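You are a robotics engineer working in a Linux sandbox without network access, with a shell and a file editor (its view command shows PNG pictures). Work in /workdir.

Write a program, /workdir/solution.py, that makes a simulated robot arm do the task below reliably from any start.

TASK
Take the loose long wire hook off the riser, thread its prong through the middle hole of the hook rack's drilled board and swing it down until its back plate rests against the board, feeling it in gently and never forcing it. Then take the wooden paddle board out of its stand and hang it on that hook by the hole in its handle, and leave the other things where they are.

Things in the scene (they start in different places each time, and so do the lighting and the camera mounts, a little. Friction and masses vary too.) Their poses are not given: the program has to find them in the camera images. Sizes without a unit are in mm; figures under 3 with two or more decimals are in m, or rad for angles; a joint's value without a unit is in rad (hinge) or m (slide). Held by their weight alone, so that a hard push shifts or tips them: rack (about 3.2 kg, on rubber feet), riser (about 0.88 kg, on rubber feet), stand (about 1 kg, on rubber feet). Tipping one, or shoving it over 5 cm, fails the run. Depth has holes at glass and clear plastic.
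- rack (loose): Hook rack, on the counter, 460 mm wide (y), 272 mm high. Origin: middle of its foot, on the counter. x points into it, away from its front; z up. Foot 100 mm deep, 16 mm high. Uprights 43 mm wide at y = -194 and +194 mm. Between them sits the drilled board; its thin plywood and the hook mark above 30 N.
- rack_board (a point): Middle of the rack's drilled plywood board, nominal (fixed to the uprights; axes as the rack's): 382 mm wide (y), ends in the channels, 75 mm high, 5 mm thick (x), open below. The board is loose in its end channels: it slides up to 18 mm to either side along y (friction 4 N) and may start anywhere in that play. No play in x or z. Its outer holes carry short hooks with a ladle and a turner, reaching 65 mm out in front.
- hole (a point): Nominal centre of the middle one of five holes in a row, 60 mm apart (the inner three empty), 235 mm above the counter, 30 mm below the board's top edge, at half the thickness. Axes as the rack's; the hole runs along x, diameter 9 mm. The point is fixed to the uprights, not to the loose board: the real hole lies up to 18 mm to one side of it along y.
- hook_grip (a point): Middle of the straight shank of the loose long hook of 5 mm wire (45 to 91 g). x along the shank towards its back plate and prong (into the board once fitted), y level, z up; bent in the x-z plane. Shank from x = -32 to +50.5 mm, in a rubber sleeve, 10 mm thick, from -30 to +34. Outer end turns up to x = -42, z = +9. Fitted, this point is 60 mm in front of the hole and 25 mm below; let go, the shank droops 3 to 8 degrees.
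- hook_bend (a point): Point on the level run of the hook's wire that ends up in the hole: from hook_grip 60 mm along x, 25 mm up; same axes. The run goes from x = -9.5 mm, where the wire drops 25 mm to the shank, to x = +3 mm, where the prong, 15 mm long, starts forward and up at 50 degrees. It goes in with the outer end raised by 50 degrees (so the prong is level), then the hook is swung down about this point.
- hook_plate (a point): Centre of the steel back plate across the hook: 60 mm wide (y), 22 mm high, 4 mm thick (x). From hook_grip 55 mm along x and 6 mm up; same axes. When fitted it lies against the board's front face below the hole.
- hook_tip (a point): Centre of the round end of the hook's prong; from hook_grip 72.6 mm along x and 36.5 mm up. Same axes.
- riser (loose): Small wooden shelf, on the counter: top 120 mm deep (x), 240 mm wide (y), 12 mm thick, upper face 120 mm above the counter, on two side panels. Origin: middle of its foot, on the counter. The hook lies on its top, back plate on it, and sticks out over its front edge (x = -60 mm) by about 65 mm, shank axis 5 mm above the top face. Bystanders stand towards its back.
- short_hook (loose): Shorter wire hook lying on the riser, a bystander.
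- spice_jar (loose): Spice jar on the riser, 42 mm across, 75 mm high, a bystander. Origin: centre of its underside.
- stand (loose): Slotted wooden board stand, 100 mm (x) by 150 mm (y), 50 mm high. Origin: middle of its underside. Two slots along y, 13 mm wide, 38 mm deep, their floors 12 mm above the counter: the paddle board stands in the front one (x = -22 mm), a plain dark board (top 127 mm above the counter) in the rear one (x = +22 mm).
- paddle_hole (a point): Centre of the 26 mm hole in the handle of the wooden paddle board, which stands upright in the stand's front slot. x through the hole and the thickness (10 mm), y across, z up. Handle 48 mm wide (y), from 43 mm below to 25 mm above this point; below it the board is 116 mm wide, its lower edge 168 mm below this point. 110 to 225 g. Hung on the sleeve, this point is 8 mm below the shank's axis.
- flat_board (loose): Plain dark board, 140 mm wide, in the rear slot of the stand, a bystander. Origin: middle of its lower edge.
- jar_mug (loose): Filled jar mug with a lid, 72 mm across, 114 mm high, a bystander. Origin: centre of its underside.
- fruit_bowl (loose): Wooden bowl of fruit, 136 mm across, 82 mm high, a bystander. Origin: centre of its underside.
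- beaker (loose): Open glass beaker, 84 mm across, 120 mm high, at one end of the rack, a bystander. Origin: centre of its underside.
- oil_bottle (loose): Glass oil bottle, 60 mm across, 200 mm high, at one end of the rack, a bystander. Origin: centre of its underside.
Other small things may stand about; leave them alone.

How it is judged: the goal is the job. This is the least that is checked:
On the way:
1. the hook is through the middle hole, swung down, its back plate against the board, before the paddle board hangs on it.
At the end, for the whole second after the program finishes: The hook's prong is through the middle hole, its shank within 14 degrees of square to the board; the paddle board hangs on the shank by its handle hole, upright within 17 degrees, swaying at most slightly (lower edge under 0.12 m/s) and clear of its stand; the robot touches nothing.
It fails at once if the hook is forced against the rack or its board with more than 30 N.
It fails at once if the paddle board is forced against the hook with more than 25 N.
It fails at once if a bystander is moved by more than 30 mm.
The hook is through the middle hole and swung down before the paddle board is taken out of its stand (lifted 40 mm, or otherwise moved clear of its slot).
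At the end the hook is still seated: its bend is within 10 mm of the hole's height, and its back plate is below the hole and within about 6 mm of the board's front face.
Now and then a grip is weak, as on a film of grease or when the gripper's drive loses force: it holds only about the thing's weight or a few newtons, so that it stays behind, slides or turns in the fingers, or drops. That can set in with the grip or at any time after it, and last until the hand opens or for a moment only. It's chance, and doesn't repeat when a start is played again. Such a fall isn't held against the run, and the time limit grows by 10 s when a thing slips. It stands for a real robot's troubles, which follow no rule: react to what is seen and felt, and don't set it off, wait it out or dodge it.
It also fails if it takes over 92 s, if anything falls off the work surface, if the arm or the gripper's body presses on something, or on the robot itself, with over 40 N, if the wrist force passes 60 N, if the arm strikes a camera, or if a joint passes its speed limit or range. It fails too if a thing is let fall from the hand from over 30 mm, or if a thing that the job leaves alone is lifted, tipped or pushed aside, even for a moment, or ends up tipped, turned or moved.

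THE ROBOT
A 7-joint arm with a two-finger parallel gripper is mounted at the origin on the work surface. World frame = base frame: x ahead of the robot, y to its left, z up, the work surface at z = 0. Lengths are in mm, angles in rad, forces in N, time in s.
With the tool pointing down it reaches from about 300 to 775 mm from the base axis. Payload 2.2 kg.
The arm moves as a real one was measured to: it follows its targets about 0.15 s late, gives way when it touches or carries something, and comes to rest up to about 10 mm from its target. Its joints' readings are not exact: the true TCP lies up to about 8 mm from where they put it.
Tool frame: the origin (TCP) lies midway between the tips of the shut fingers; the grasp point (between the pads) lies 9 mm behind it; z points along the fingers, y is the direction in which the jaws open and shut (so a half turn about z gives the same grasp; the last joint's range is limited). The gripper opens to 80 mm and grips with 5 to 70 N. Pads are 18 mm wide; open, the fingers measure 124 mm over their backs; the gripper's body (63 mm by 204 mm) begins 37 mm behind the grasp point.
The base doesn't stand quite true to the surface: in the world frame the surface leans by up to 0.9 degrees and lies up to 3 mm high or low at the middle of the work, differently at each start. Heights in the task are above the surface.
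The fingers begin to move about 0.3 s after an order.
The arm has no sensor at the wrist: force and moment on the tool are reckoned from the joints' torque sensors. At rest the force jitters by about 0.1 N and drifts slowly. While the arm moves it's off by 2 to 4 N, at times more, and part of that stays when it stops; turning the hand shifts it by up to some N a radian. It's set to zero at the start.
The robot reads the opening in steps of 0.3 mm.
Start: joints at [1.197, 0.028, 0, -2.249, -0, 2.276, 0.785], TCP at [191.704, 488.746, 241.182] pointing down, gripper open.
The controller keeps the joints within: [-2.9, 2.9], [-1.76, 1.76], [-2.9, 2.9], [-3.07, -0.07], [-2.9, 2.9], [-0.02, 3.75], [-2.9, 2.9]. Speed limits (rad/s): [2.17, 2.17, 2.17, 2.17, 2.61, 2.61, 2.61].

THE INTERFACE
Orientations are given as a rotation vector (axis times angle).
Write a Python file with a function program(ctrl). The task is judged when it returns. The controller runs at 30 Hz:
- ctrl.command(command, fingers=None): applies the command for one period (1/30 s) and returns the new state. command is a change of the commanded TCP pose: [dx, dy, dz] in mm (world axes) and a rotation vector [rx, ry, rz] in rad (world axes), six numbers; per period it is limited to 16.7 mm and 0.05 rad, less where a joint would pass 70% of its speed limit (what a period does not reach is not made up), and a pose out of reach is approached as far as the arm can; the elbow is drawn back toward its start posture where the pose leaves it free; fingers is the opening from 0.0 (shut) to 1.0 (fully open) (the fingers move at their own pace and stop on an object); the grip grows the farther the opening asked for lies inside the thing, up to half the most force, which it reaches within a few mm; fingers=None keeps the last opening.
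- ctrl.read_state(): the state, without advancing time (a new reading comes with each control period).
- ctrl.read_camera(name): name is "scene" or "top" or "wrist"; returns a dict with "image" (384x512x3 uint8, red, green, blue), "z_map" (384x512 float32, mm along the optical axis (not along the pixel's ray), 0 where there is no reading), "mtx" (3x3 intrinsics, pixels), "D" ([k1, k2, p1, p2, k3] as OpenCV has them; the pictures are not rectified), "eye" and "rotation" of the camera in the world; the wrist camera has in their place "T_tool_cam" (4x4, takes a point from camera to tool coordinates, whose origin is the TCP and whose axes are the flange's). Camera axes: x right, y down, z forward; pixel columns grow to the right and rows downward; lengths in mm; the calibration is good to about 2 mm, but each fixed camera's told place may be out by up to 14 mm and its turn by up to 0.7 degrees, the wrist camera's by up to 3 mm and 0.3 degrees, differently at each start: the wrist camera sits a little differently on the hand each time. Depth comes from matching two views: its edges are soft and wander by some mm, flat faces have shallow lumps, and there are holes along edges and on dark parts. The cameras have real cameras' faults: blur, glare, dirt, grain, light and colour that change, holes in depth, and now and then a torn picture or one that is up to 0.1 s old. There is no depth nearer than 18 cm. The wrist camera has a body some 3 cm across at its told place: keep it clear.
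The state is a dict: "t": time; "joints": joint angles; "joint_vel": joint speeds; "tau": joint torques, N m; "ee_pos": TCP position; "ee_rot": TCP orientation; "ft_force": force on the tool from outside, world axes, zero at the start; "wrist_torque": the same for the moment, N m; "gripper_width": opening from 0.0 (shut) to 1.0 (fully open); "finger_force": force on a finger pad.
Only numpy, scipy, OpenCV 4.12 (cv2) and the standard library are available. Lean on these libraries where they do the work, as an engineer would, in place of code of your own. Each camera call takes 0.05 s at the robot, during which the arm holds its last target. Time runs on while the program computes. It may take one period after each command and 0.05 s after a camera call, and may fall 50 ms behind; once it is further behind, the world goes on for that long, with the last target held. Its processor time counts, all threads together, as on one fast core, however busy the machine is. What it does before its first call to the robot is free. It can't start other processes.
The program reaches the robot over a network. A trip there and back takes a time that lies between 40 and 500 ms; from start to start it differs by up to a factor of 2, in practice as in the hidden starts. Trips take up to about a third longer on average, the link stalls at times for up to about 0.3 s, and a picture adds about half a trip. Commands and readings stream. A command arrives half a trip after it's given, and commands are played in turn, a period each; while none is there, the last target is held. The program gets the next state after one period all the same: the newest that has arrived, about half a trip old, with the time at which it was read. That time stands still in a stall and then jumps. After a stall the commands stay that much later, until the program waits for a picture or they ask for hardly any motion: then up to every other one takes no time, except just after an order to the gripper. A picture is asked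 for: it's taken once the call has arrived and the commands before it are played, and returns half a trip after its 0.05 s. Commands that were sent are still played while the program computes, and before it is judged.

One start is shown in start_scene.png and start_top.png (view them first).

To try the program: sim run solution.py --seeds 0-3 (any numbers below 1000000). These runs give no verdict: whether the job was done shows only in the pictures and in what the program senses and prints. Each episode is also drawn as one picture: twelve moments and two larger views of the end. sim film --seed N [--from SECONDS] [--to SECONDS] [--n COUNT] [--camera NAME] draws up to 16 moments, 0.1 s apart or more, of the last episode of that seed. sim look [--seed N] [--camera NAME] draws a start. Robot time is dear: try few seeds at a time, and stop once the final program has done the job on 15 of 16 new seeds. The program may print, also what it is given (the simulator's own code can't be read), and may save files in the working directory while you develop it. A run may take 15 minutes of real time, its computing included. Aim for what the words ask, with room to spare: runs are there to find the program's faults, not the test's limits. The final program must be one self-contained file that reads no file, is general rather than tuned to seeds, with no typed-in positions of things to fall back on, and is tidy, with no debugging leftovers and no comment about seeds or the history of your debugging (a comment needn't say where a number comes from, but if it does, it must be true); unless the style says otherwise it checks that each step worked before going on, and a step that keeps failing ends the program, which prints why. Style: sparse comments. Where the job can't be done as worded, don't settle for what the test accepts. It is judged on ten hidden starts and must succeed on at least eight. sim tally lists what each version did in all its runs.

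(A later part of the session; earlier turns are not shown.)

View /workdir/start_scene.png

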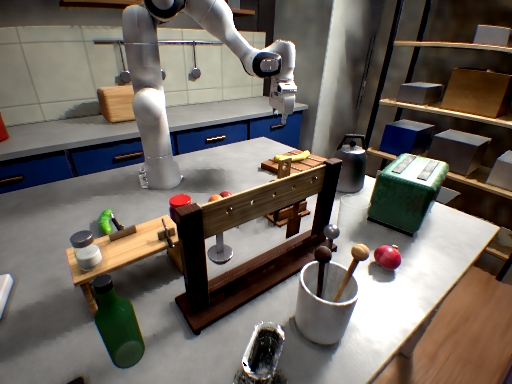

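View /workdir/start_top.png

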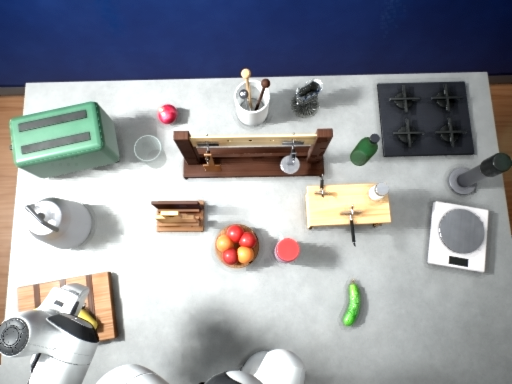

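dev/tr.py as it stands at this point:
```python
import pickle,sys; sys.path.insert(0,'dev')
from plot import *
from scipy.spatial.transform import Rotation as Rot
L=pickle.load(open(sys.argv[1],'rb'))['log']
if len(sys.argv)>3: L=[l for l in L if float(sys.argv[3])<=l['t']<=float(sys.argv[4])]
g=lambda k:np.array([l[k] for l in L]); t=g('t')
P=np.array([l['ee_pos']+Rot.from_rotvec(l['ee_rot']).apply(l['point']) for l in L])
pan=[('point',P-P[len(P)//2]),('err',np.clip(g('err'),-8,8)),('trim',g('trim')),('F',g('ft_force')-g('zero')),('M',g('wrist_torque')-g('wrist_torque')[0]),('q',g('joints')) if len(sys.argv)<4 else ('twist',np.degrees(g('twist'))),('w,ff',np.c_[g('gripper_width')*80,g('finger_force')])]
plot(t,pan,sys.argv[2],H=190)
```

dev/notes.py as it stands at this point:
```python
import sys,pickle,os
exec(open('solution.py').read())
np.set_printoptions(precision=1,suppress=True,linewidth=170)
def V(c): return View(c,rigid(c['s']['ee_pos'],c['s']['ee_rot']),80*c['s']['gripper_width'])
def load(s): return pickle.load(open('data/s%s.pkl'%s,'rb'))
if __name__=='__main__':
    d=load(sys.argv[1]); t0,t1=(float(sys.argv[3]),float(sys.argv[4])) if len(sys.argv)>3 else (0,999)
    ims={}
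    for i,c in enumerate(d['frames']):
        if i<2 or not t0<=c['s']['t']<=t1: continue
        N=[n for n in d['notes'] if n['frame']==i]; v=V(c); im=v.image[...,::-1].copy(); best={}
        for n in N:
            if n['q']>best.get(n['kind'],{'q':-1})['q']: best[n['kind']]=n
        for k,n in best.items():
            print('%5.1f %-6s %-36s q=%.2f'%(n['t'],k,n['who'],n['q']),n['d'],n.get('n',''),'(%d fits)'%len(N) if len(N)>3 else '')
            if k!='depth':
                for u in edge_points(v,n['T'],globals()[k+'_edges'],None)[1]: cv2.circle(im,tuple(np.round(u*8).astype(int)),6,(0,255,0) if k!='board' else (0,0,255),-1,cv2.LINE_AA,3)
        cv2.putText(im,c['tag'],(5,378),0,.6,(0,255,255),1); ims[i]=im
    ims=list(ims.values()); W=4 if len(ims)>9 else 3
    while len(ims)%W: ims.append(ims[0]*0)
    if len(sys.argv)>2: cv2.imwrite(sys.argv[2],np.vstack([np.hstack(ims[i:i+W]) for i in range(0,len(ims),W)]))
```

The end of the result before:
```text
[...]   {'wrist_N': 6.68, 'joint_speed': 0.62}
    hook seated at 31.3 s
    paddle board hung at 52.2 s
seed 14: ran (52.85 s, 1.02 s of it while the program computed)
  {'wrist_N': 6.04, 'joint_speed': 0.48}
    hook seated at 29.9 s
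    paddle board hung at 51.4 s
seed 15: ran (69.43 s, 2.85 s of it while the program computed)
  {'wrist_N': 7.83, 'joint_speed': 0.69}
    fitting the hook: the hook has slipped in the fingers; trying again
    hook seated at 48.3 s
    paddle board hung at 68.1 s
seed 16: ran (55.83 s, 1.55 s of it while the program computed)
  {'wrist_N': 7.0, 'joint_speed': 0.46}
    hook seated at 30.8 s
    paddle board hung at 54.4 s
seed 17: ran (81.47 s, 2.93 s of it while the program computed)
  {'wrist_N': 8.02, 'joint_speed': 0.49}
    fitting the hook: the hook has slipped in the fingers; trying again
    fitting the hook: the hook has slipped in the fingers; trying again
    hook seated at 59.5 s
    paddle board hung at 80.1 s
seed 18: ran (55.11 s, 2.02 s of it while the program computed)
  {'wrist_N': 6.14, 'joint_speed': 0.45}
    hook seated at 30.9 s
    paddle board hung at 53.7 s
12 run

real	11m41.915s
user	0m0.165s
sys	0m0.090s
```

```bash
cd /workdir; python3 dev/notes.py 15 /tmp/a.png 0 32; echo; python3 dev/notes.py 17 /tmp/b.png 0 42; python3 dev/tr.py data/s17.pkl /tmp/c.png 4 42
cat > dev/stat.py <<'E'
import sys; exec(open('dev/notes.py').read().split("if __name__")[0])
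from collections import defaultdict
Q=defaultdict(list)
for s in sys.argv[1:]:
    d=load(s); seen={}
    for n in d['notes']:
        k=(n['kind'],n['who'],n['frame'])
        if k not in seen: seen[k]=n
    for k,n in seen.items(): Q[k[:2]].append(np.r_[n['q'],n['d']])
    L=d['log']; ff=np.array([[l['t'],l['finger_force'],80*l['gripper_width']] for l in L]); weak=ff[(ff[:,1]>.3)&(ff[:,1]<30)]
    print(s,'weak',len(weak),weak[[0,-1]].ravel() if len(weak)>6 else '', 'q range',np.min([l['joints'] for l in L],0),np.max([l['joints'] for l in L],0))
np.set_printoptions(precision=2,linewidth=200)
for k,v in Q.items():
    v=np.array(v); print('%-7s%-34s'%k,len(v),'q',np.sort(v[:,0])[:3],'min',v[:,1:].min(0).round(1),'max',v[:,1:].max(0).round(1))
E
python3 dev/stat.py $(seq 3 18) 2>&1 || (mv dev/stat.py dev/stats_.py; python3 dev/stats_.py $(seq 3 18))
```

View /tmp/a.png

View /tmp/b.png

```text
  4.3 depth  find_hook_on_riser<take_hook         q=0.93 [-0.5 -0.8 -0.2  0.   0.  -2.6] 2285 
  6.4 hook   take_hook<fit_hook                   q=0.61 [ 4.2  4.4 -0.2  0.2  0.1 -0.5]  
 10.7 hook   track_hook<check_hook_grip           q=0.59 [ 0.7 -0.4  0.4  1.1  9.9 -0.3]  
 10.9 hook   track_hook<check_hook_grip           q=0.60 [-0.1 -0.5 -0.4  0.9 -0.9 -0. ]  (14 fits)
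 18.6 depth  find_hook_on_riser<take_hook         q=0.92 [ 0.2 -0.3 -0.2  0.   0.  -2.6] 2441 
 21.4 hook   take_hook<fit_hook                   q=0.61 [ 2.5  3.6  0.   0.2  0.1 -0.7]  
 25.2 hook   track_hook<check_hook_grip           q=0.61 [ 2.5  3.6  0.2  0.4  0.6 -0.9]  
 25.3 hook   track_hook<check_hook_grip           q=0.62 [ 2.5  3.4  0.3  0.4  0.6 -0.8]  (14 fits)
 29.7 board  find_board<sight_hole                q=0.60 [ 0.7  0.3 -0.3 -0.1 -0.1  0. ]  
 29.9 hook   track_hook<check_hook_grip           q=0.61 [-0.2 -0.1  0.7  0.3  0.2 -0.2]  

  3.1 depth  find_hook_on_riser<take_hook         q=0.93 [-0.1  0.7 -0.2 -0.   0.   2.8] 2825 
  5.0 hook   take_hook<fit_hook                   q=0.63 [-1.9  2.8 -2.1  0.  -0.1 -0.4]  
  9.3 hook   track_hook<check_hook_grip           q=0.40 [-1.1 -0.1 -0.9  0.4  5.6  0.2]  
  9.5 hook   track_hook<check_hook_grip           q=0.61 [-0.4  1.7 -2.  -1.2  3.5  0.3]  (14 fits)
 17.0 depth  find_hook_on_riser<take_hook         q=0.93 [ 1.6  0.1 -0.1 -0.   0.   1.8] 2767 
 19.9 hook   take_hook<fit_hook                   q=0.63 [-3.2  0.1 -2.1 -0.1 -0.1  0.6]  
 23.6 hook   track_hook<check_hook_grip           q=0.44 [-0.6 -1.3 -1.1 -0.6  6.2  0.5]  
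 23.7 hook   track_hook<check_hook_grip           q=0.62 [ 0.3  0.4 -1.9 -1.2  1.1  0.2]  (14 fits)
 31.7 depth  find_hook_on_riser<take_hook         q=0.91 [ 1.6  0.3 -0.1  0.   0.   1.7] 2688 
 34.6 hook   take_hook<fit_hook                   q=0.64 [-3.   0.5 -2.4 -0.1 -0.1  0.5]  
 38.2 hook   track_hook<check_hook_grip           q=0.61 [0.6 0.8 0.3 0.2 0.4 0.1]  
 41.3 board  find_board<sight_hole                q=0.59 [ 0.2  1.4  0.2 -0.1  0.   0. ]  
 41.5 hook   track_hook<check_hook_grip           q=0.62 [-0.1 -0.   0.9 -0.2  0.4 -0.2]  
3 weak 1  q range [-0.5 -0.8 -0.8 -2.9 -0.4  1.4 -0.9] [ 1.2  0.5  0.7 -1.4  1.1  3.   1.6]
4 weak 2  q range [-0.6 -0.8 -0.8 -2.9 -0.4  1.4 -0.9] [ 1.2  0.6  0.6 -1.2  1.   2.9  1.8]
5 weak 4  q range [-0.5 -0.8 -0.7 -2.9 -0.4  1.4 -0.6] [ 1.2  0.6  0.5 -1.2  1.2  3.   1.8]
6 weak 3  q range [-0.5 -0.5 -0.6 -2.7 -1.   1.4 -0.1] [ 1.2  0.6  0.2 -1.2  0.3  2.9  2.2]
7 weak 2  q range [-0.5 -0.4 -0.6 -2.7 -1.   1.4 -0. ] [ 1.2  0.6  0.3 -1.3  0.4  3.1  2. ]
8 weak 22 [30.8  9.4  9.5 51.8  0.8 47.7] q range [-0.6 -0.8 -0.7 -2.9 -0.4  1.4 -0.7] [ 1.2  0.5  0.5 -1.3  1.1  3.   1.7]
9 weak 2  q range [-0.5 -0.4 -0.6 -2.7 -0.9  1.4 -0. ] [ 1.2  0.6  0.2 -1.1  0.3  2.9  2.3]
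10 weak 2  q range [-0.5 -0.8 -0.7 -2.9 -0.4  1.4 -0.8] [ 1.2  0.6  0.5 -1.2  1.1  3.   1.8]
11 weak 17 [ 9.1  8.3  9.5 50.8 12.5 47.7] q range [-0.6 -0.8 -0.8 -2.9 -0.4  1.5 -0.9] [ 1.2  0.5  0.6 -1.4  1.   3.   1.8]
12 weak 3  q range [-0.5 -0.5 -0.6 -2.8 -0.9  1.4  0.1] [ 1.2  0.5  0.3 -1.3  0.3  3.1  1.9]
13 weak 2  q range [-0.6 -0.7 -0.7 -2.8 -0.4  1.4 -0.7] [ 1.2  0.6  0.6 -1.2  1.   3.   1.8]
14 weak 3  q range [-0.5 -0.5 -0.6 -2.8 -1.   1.4 -0.1] [ 1.2  0.6  0.2 -1.2  0.4  3.   2.2]
15 weak 7 [10.2 19.6  9.2 54.7  2.4 47.7] q range [-0.6 -0.8 -0.7 -2.9 -0.4  1.4 -0.8] [ 1.2  0.6  0.7 -1.2  1.3  3.   1.9]
16 weak 17 [ 8.4 16.   9.5 40.3 10.4 47.7] q range [-0.5 -0.5 -0.5 -2.8 -0.8  1.4 -0. ] [ 1.2  0.6  0.3 -1.3  0.3  2.9  2.4]
17 weak 73 [ 8.3 19.6  9.2 77.6  1.  47.7] q range [-0.5 -0.5 -0.5 -2.8 -1.1  1.4 -0. ] [ 1.2  0.6  0.2 -1.2  0.3  3.   2.2]
18 weak 3  q range [-0.5 -0.5 -0.6 -2.7 -1.1  1.4 -0.3] [ 1.2  0.5  0.3 -1.3  0.4  3.   2.2]
depth  find_hook_on_riser<take_hook       19 q [0.91 0.92 0.92] min [-1.9 -0.8 -0.4 -0.  -0.  -4.4] max [ 1.6  1.6 -0.1  0.   0.   8.4]
hook   take_hook<fit_hook                 19 q [0.55 0.56 0.57] min [-3.2  0.1 -2.4 -0.2 -0.2 -0.9] max [4.2 4.4 1.2 0.2 0.2 0.8]
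hook   track_hook<check_hook_grip         55 q [0.4  0.41 0.44] min [-1.2 -1.3 -1.6 -1.  -1.2 -0.9] max [2.5 3.6 1.4 1.2 9.9 0.5]
board  find_board<sight_hole              16 q [0.54 0.55 0.57] min [-0.2 -0.3 -2.2 -1.  -0.4  0. ] max [ 0.7  1.8  1.1 -0.1  0.1  0.2]
board  from_behind<sight_hole             16 q [0.58 0.58 0.6 ] min [-2.9 -9.3 -1.8 -0.3 -0.2 -0.8] max [ 1.  -2.7  3.3  0.1  0.1 -0.2]
hook   track_hook<swing_down              16 q [0.49 0.51 0.52] min [-0.3 -0.4 -1.4 -0.6 -0.8 -0.3] max [0.2 1.  0.1 0.8 1.6 0.5]
depth  find_seated_hook<seated_hook       16 q [0.9  0.9  0.91] min [-3.5 -4.2 -3.4 -5.  -1.7 -0.9] max [-1.6 -1.4 -0.4 -0.2 -0.2  1.2]
hook   find_seated_hook<seated_hook       16 q [0.55 0.56 0.56] min [-0.3 -0.4 -0.2 -0.5 -0.  -0.6] max [0.7 0.4 0.1 1.1 0.  0.6]
board  find_seated_hook<seated_hook       16 q [0.59 0.62 0.62] min [-1.1 -2.9 -1.1 -0.  -0.1 -0.1] max [1.  0.9 0.9 0.  0.  0.1]
depth  find_paddle<take_paddle            16 q [0.85 0.87 0.89] min [-12.4  -6.   -0.8  -1.2  -1.2  -7.4] max [-10.    4.4  -0.4   0.2   0.3   0.7]
paddle find_paddle<take_paddle            16 q [0.58 0.61 0.62] min [-1.5 -0.6 -1.9 -0.1 -0.4 -0.1] max [ 0.   0.7 -0.1  0.2  0.3  0.3]
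paddle take_paddle<hang_paddle            16 q [0.5  0.55 0.55] min [-3.1 -3.1 -2.4 -0.1 -0.  -0.4] max [0.9 0.  1.2 0.3 0.9 0.8]
paddle track_paddle<take_paddle           19 q [0.43 0.44 0.45] min [-0.8 -0.4 -4.4 -0.4  1.1 -0.6] max [1.6 3.2 2.3 1.2 3.8 0.7]
paddle track_paddle<slide_on              36 q [0.39 0.42 0.44] min [-1.1 -0.5 -4.5 -1.2 -2.1 -0.6] max [0.2 1.  1.2 0.7 0.5 0.5]
hook   slide_on<hang_paddle               16 q [0.62 0.63 0.64] min [-0.3  2.5 -0.  -0.  -0.  -0.1] max [2.1 4.4 0.  0.  0.  0.3]
paddle check<hang_paddle                  16 q [0.49 0.54 0.56] min [-1.  -1.9 -4.2 -1.6 -2.8 -0.6] max [ 4.4 -0.5 -0.1  0.2  0.3  1.4]
```

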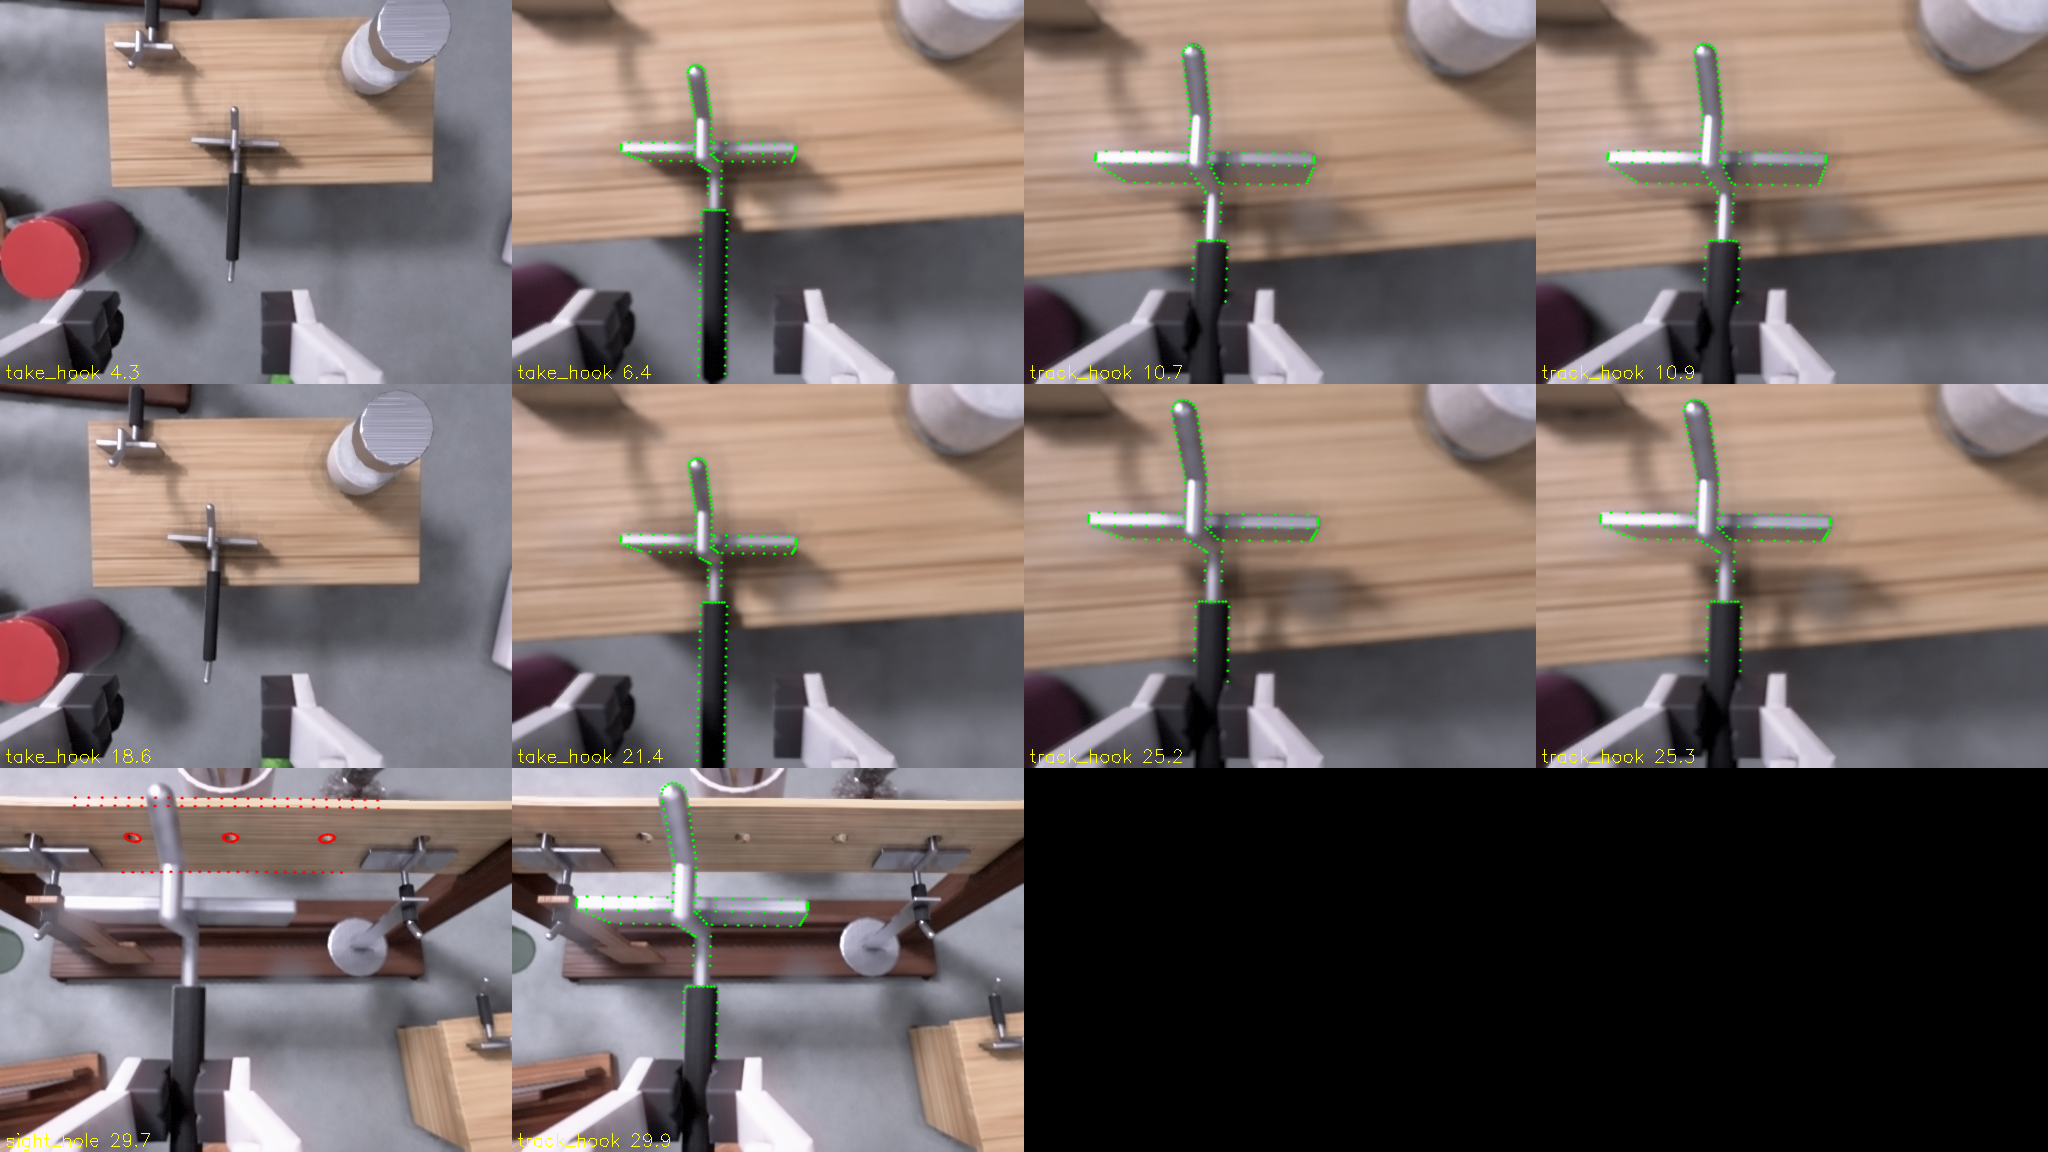

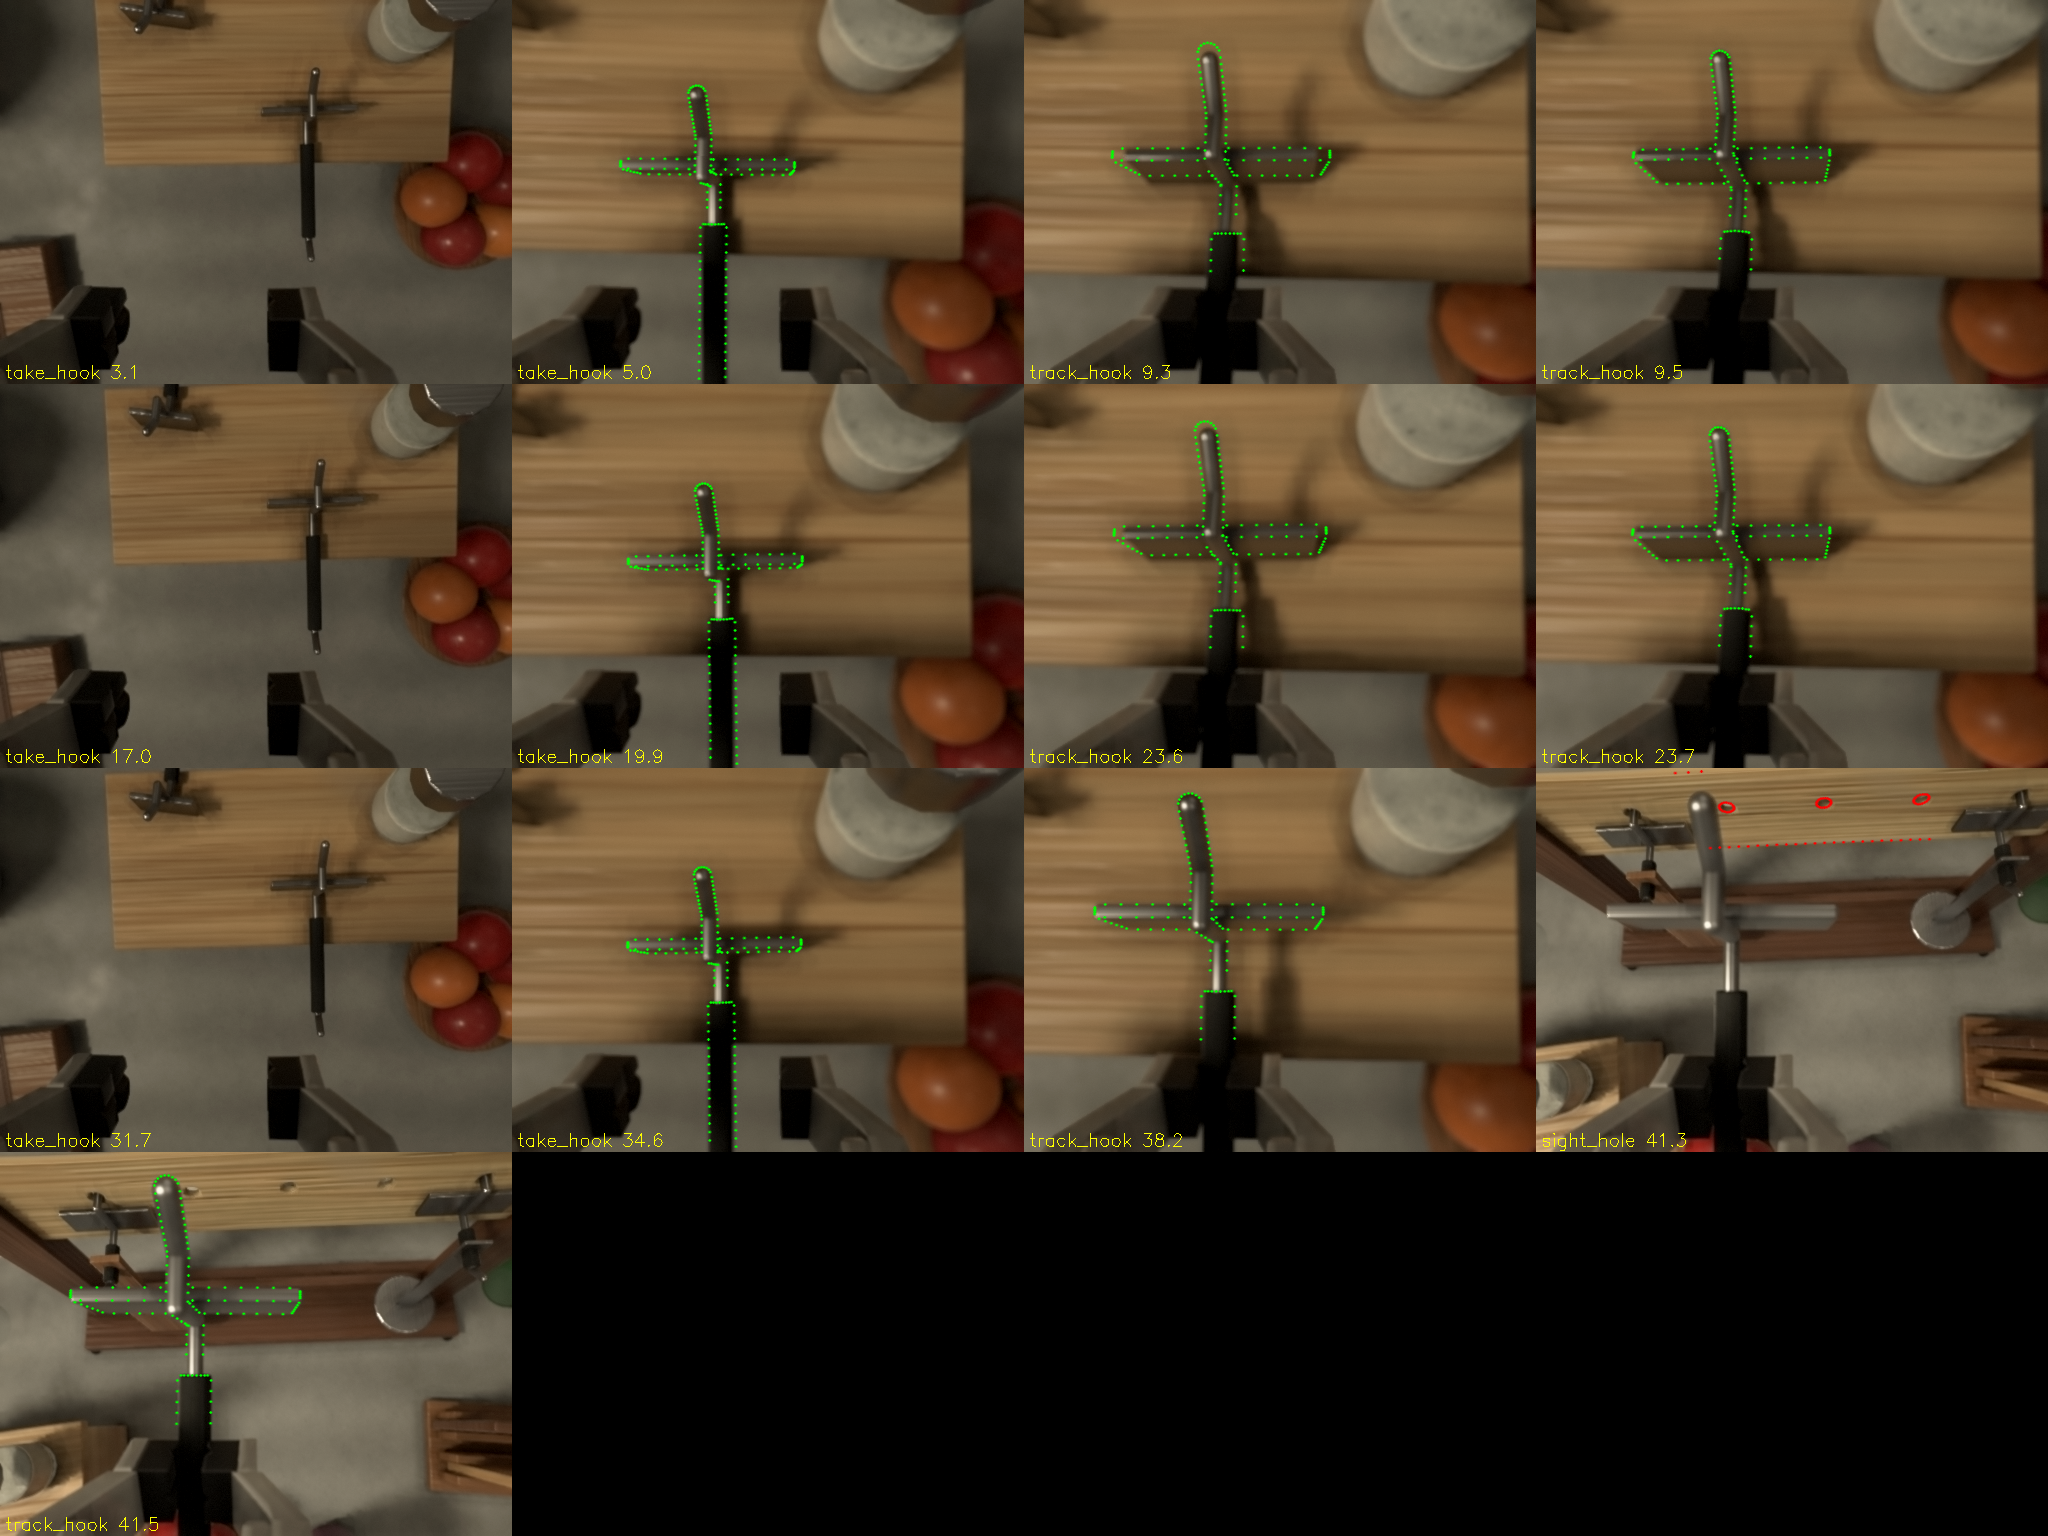

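```bash
cd /workdir; ls dev; cat > dev/low.py <<'E'
import sys; exec(open('dev/notes.py').read().split("if __name__")[0])
R=[]
for s in range(3,19):
    d=load(s); seen={}
    for n in d['notes']:
        if n['who'].startswith('track_paddle') and n['frame'] not in seen:
            seen[n['frame']]=1; R.append((n['q'],s,n,d['frames'][n['frame']]))
    print(s,[ (round(n['q'],2),round(offset(V(d['frames'][n['frame']]).tool@inv(grasp(ORIGIN,15)),n['T'])[2],1)) for q,ss,n,f in R if ss==s])
    if s in(8,11,15,16,17):
        ff=[(round(l['t'],2),round(l['finger_force'],1)) for l in d['log'] if .3<l['finger_force']<30]; print('    ',sorted(set(ff))[::1 if s!=17 else 4])
R.sort(key=lambda r:r[0]); ims=[]
for q,s,n,c in R[:9]:
    v=V(c); im=v.image[...,::-1].copy()
    for u in edge_points(v,n['T'],paddle_edges,None)[1]: cv2.circle(im,tuple(np.round(u*8).astype(int)),6,(0,255,0),-1,cv2.LINE_AA,3)
    cv2.putText(im,'%d %.1f %.2f'%(s,n['t'],q),(5,178),0,.6,(0,255,255),1); ims.append(im[150:])
cv2.imwrite('/tmp/a.png',np.vstack([np.hstack(ims[i:i+3]) for i in (0,3,6)]))
E
python3 dev/low.py | sed 's/np.float64//g'
```

View /tmp/a.png

```text
an.py
base.py
coarse.py
core.py
e1.py
fit.py
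grab.py
kin.py
notes.py
p1.py
p2.py
plot.py
run.sh
sheet.py
stat.py
t2.py
t3.py
t4.py
tf.py
tr.py
v.py
wrap.py
wrap2.py
x.py
3 [(0.64, (1.8)), (0.59, (1.2)), (0.57, (0.5))]
4 [(0.64, (2.4)), (0.68, (0.3)), (0.62, (1.2))]
5 [(0.51, (2.1)), (0.49, (1.3)), (0.58, (0.4))]
6 [(0.53, (-0.2)), (0.58, (-0.6)), (0.5, (0.6))]
7 [(0.56, (-1.1)), (0.62, (-0.8)), (0.6, (-0.6))]
8 [(0.61, (-3.6)), (0.59, (-1.9)), (0.57, (-5.9)), (0.64, (-6.5))]
     [(30.81, 9.4), (40.29, 1.5), (40.47, 26.2), (40.5, 9.1), (40.53, 6.4), (40.57, 5.9), (40.6, 5.8), (40.63, 5.8), (40.67, 5.8), (40.7, 5.8), (40.73, 5.8), (40.76, 5.8), (40.8, 5.8), (40.83, 5.8), (40.86, 5.8), (40.9, 5.8), (40.93, 5.8), (40.96, 5.8), (40.99, 5.8), (41.02, 5.8), (41.07, 5.8), (51.78, 0.8)]
9 [(0.5, (2.2)), (0.48, (1.5)), (0.39, (0.3)), (0.42, (0.0))]
10 [(0.65, (2.2)), (0.69, (1.9)), (0.65, (1.9))]
11 [(0.62, (2.2)), (0.59, (-2.4)), (0.57, (-2.1)), (0.59, (-4.2))]
     [(9.05, 8.3), (9.07, 3.6), (9.12, 2.2), (9.14, 2.0), (9.18, 2.0), (9.21, 2.0), (9.25, 2.0), (9.28, 2.0), (9.32, 2.0), (9.34, 2.0), (9.38, 2.0), (29.44, 9.5), (43.04, 12.8), (43.08, 9.4), (43.11, 8.7), (43.14, 8.5), (50.84, 12.5)]
12 [(0.51, (-0.5)), (0.55, (-1.3)), (0.48, (-3.0))]
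13 [(0.58, (2.3)), (0.54, (1.4)), (0.44, (0.6)), (0.5, (-0.3))]
14 [(0.48, (-2.0)), (0.51, (-1.8)), (0.53, (-2.6))]
15 [(0.54, (0.5)), (0.54, (-0.5)), (0.54, (-1.4))]
     [(10.22, 19.6), (10.26, 6.3), (10.29, 3.9), (15.54, 9.3), (46.27, 9.5), (54.73, 2.4)]
16 [(0.43, (-4.9)), (0.52, (-1.9)), (0.5, (-3.3)), (0.5, (-4.6))]
     [(8.42, 16.0), (28.66, 19.4), (39.78, 16.3), (39.83, 11.2), (39.86, 10.6), (39.88, 10.4), (39.9, 10.4), (40.06, 10.4), (40.08, 10.4), (40.12, 10.4), (40.16, 10.4), (40.19, 10.4), (40.23, 10.4), (40.26, 10.4)]
17 [(0.58, (1.0)), (0.59, (0.1)), (0.47, (-0.3)), (0.6, (-0.1))]
     [(8.35, 19.6), (8.47, 4.1), (8.68, 4.1), (8.81, 4.1), (8.95, 4.1), (10.24, 4.1), (10.37, 4.1), (10.51, 4.1), (22.78, 18.6), (22.91, 13.4), (23.05, 13.3), (23.22, 13.3), (23.34, 13.3), (24.62, 13.3), (24.76, 13.3), (24.89, 13.3), (25.02, 13.3), (66.38, 4.6)]
18 [(0.44, (-2.0)), (0.45, (-1.8)), (0.49, (-2.0)), (0.48, (-1.9))]
```

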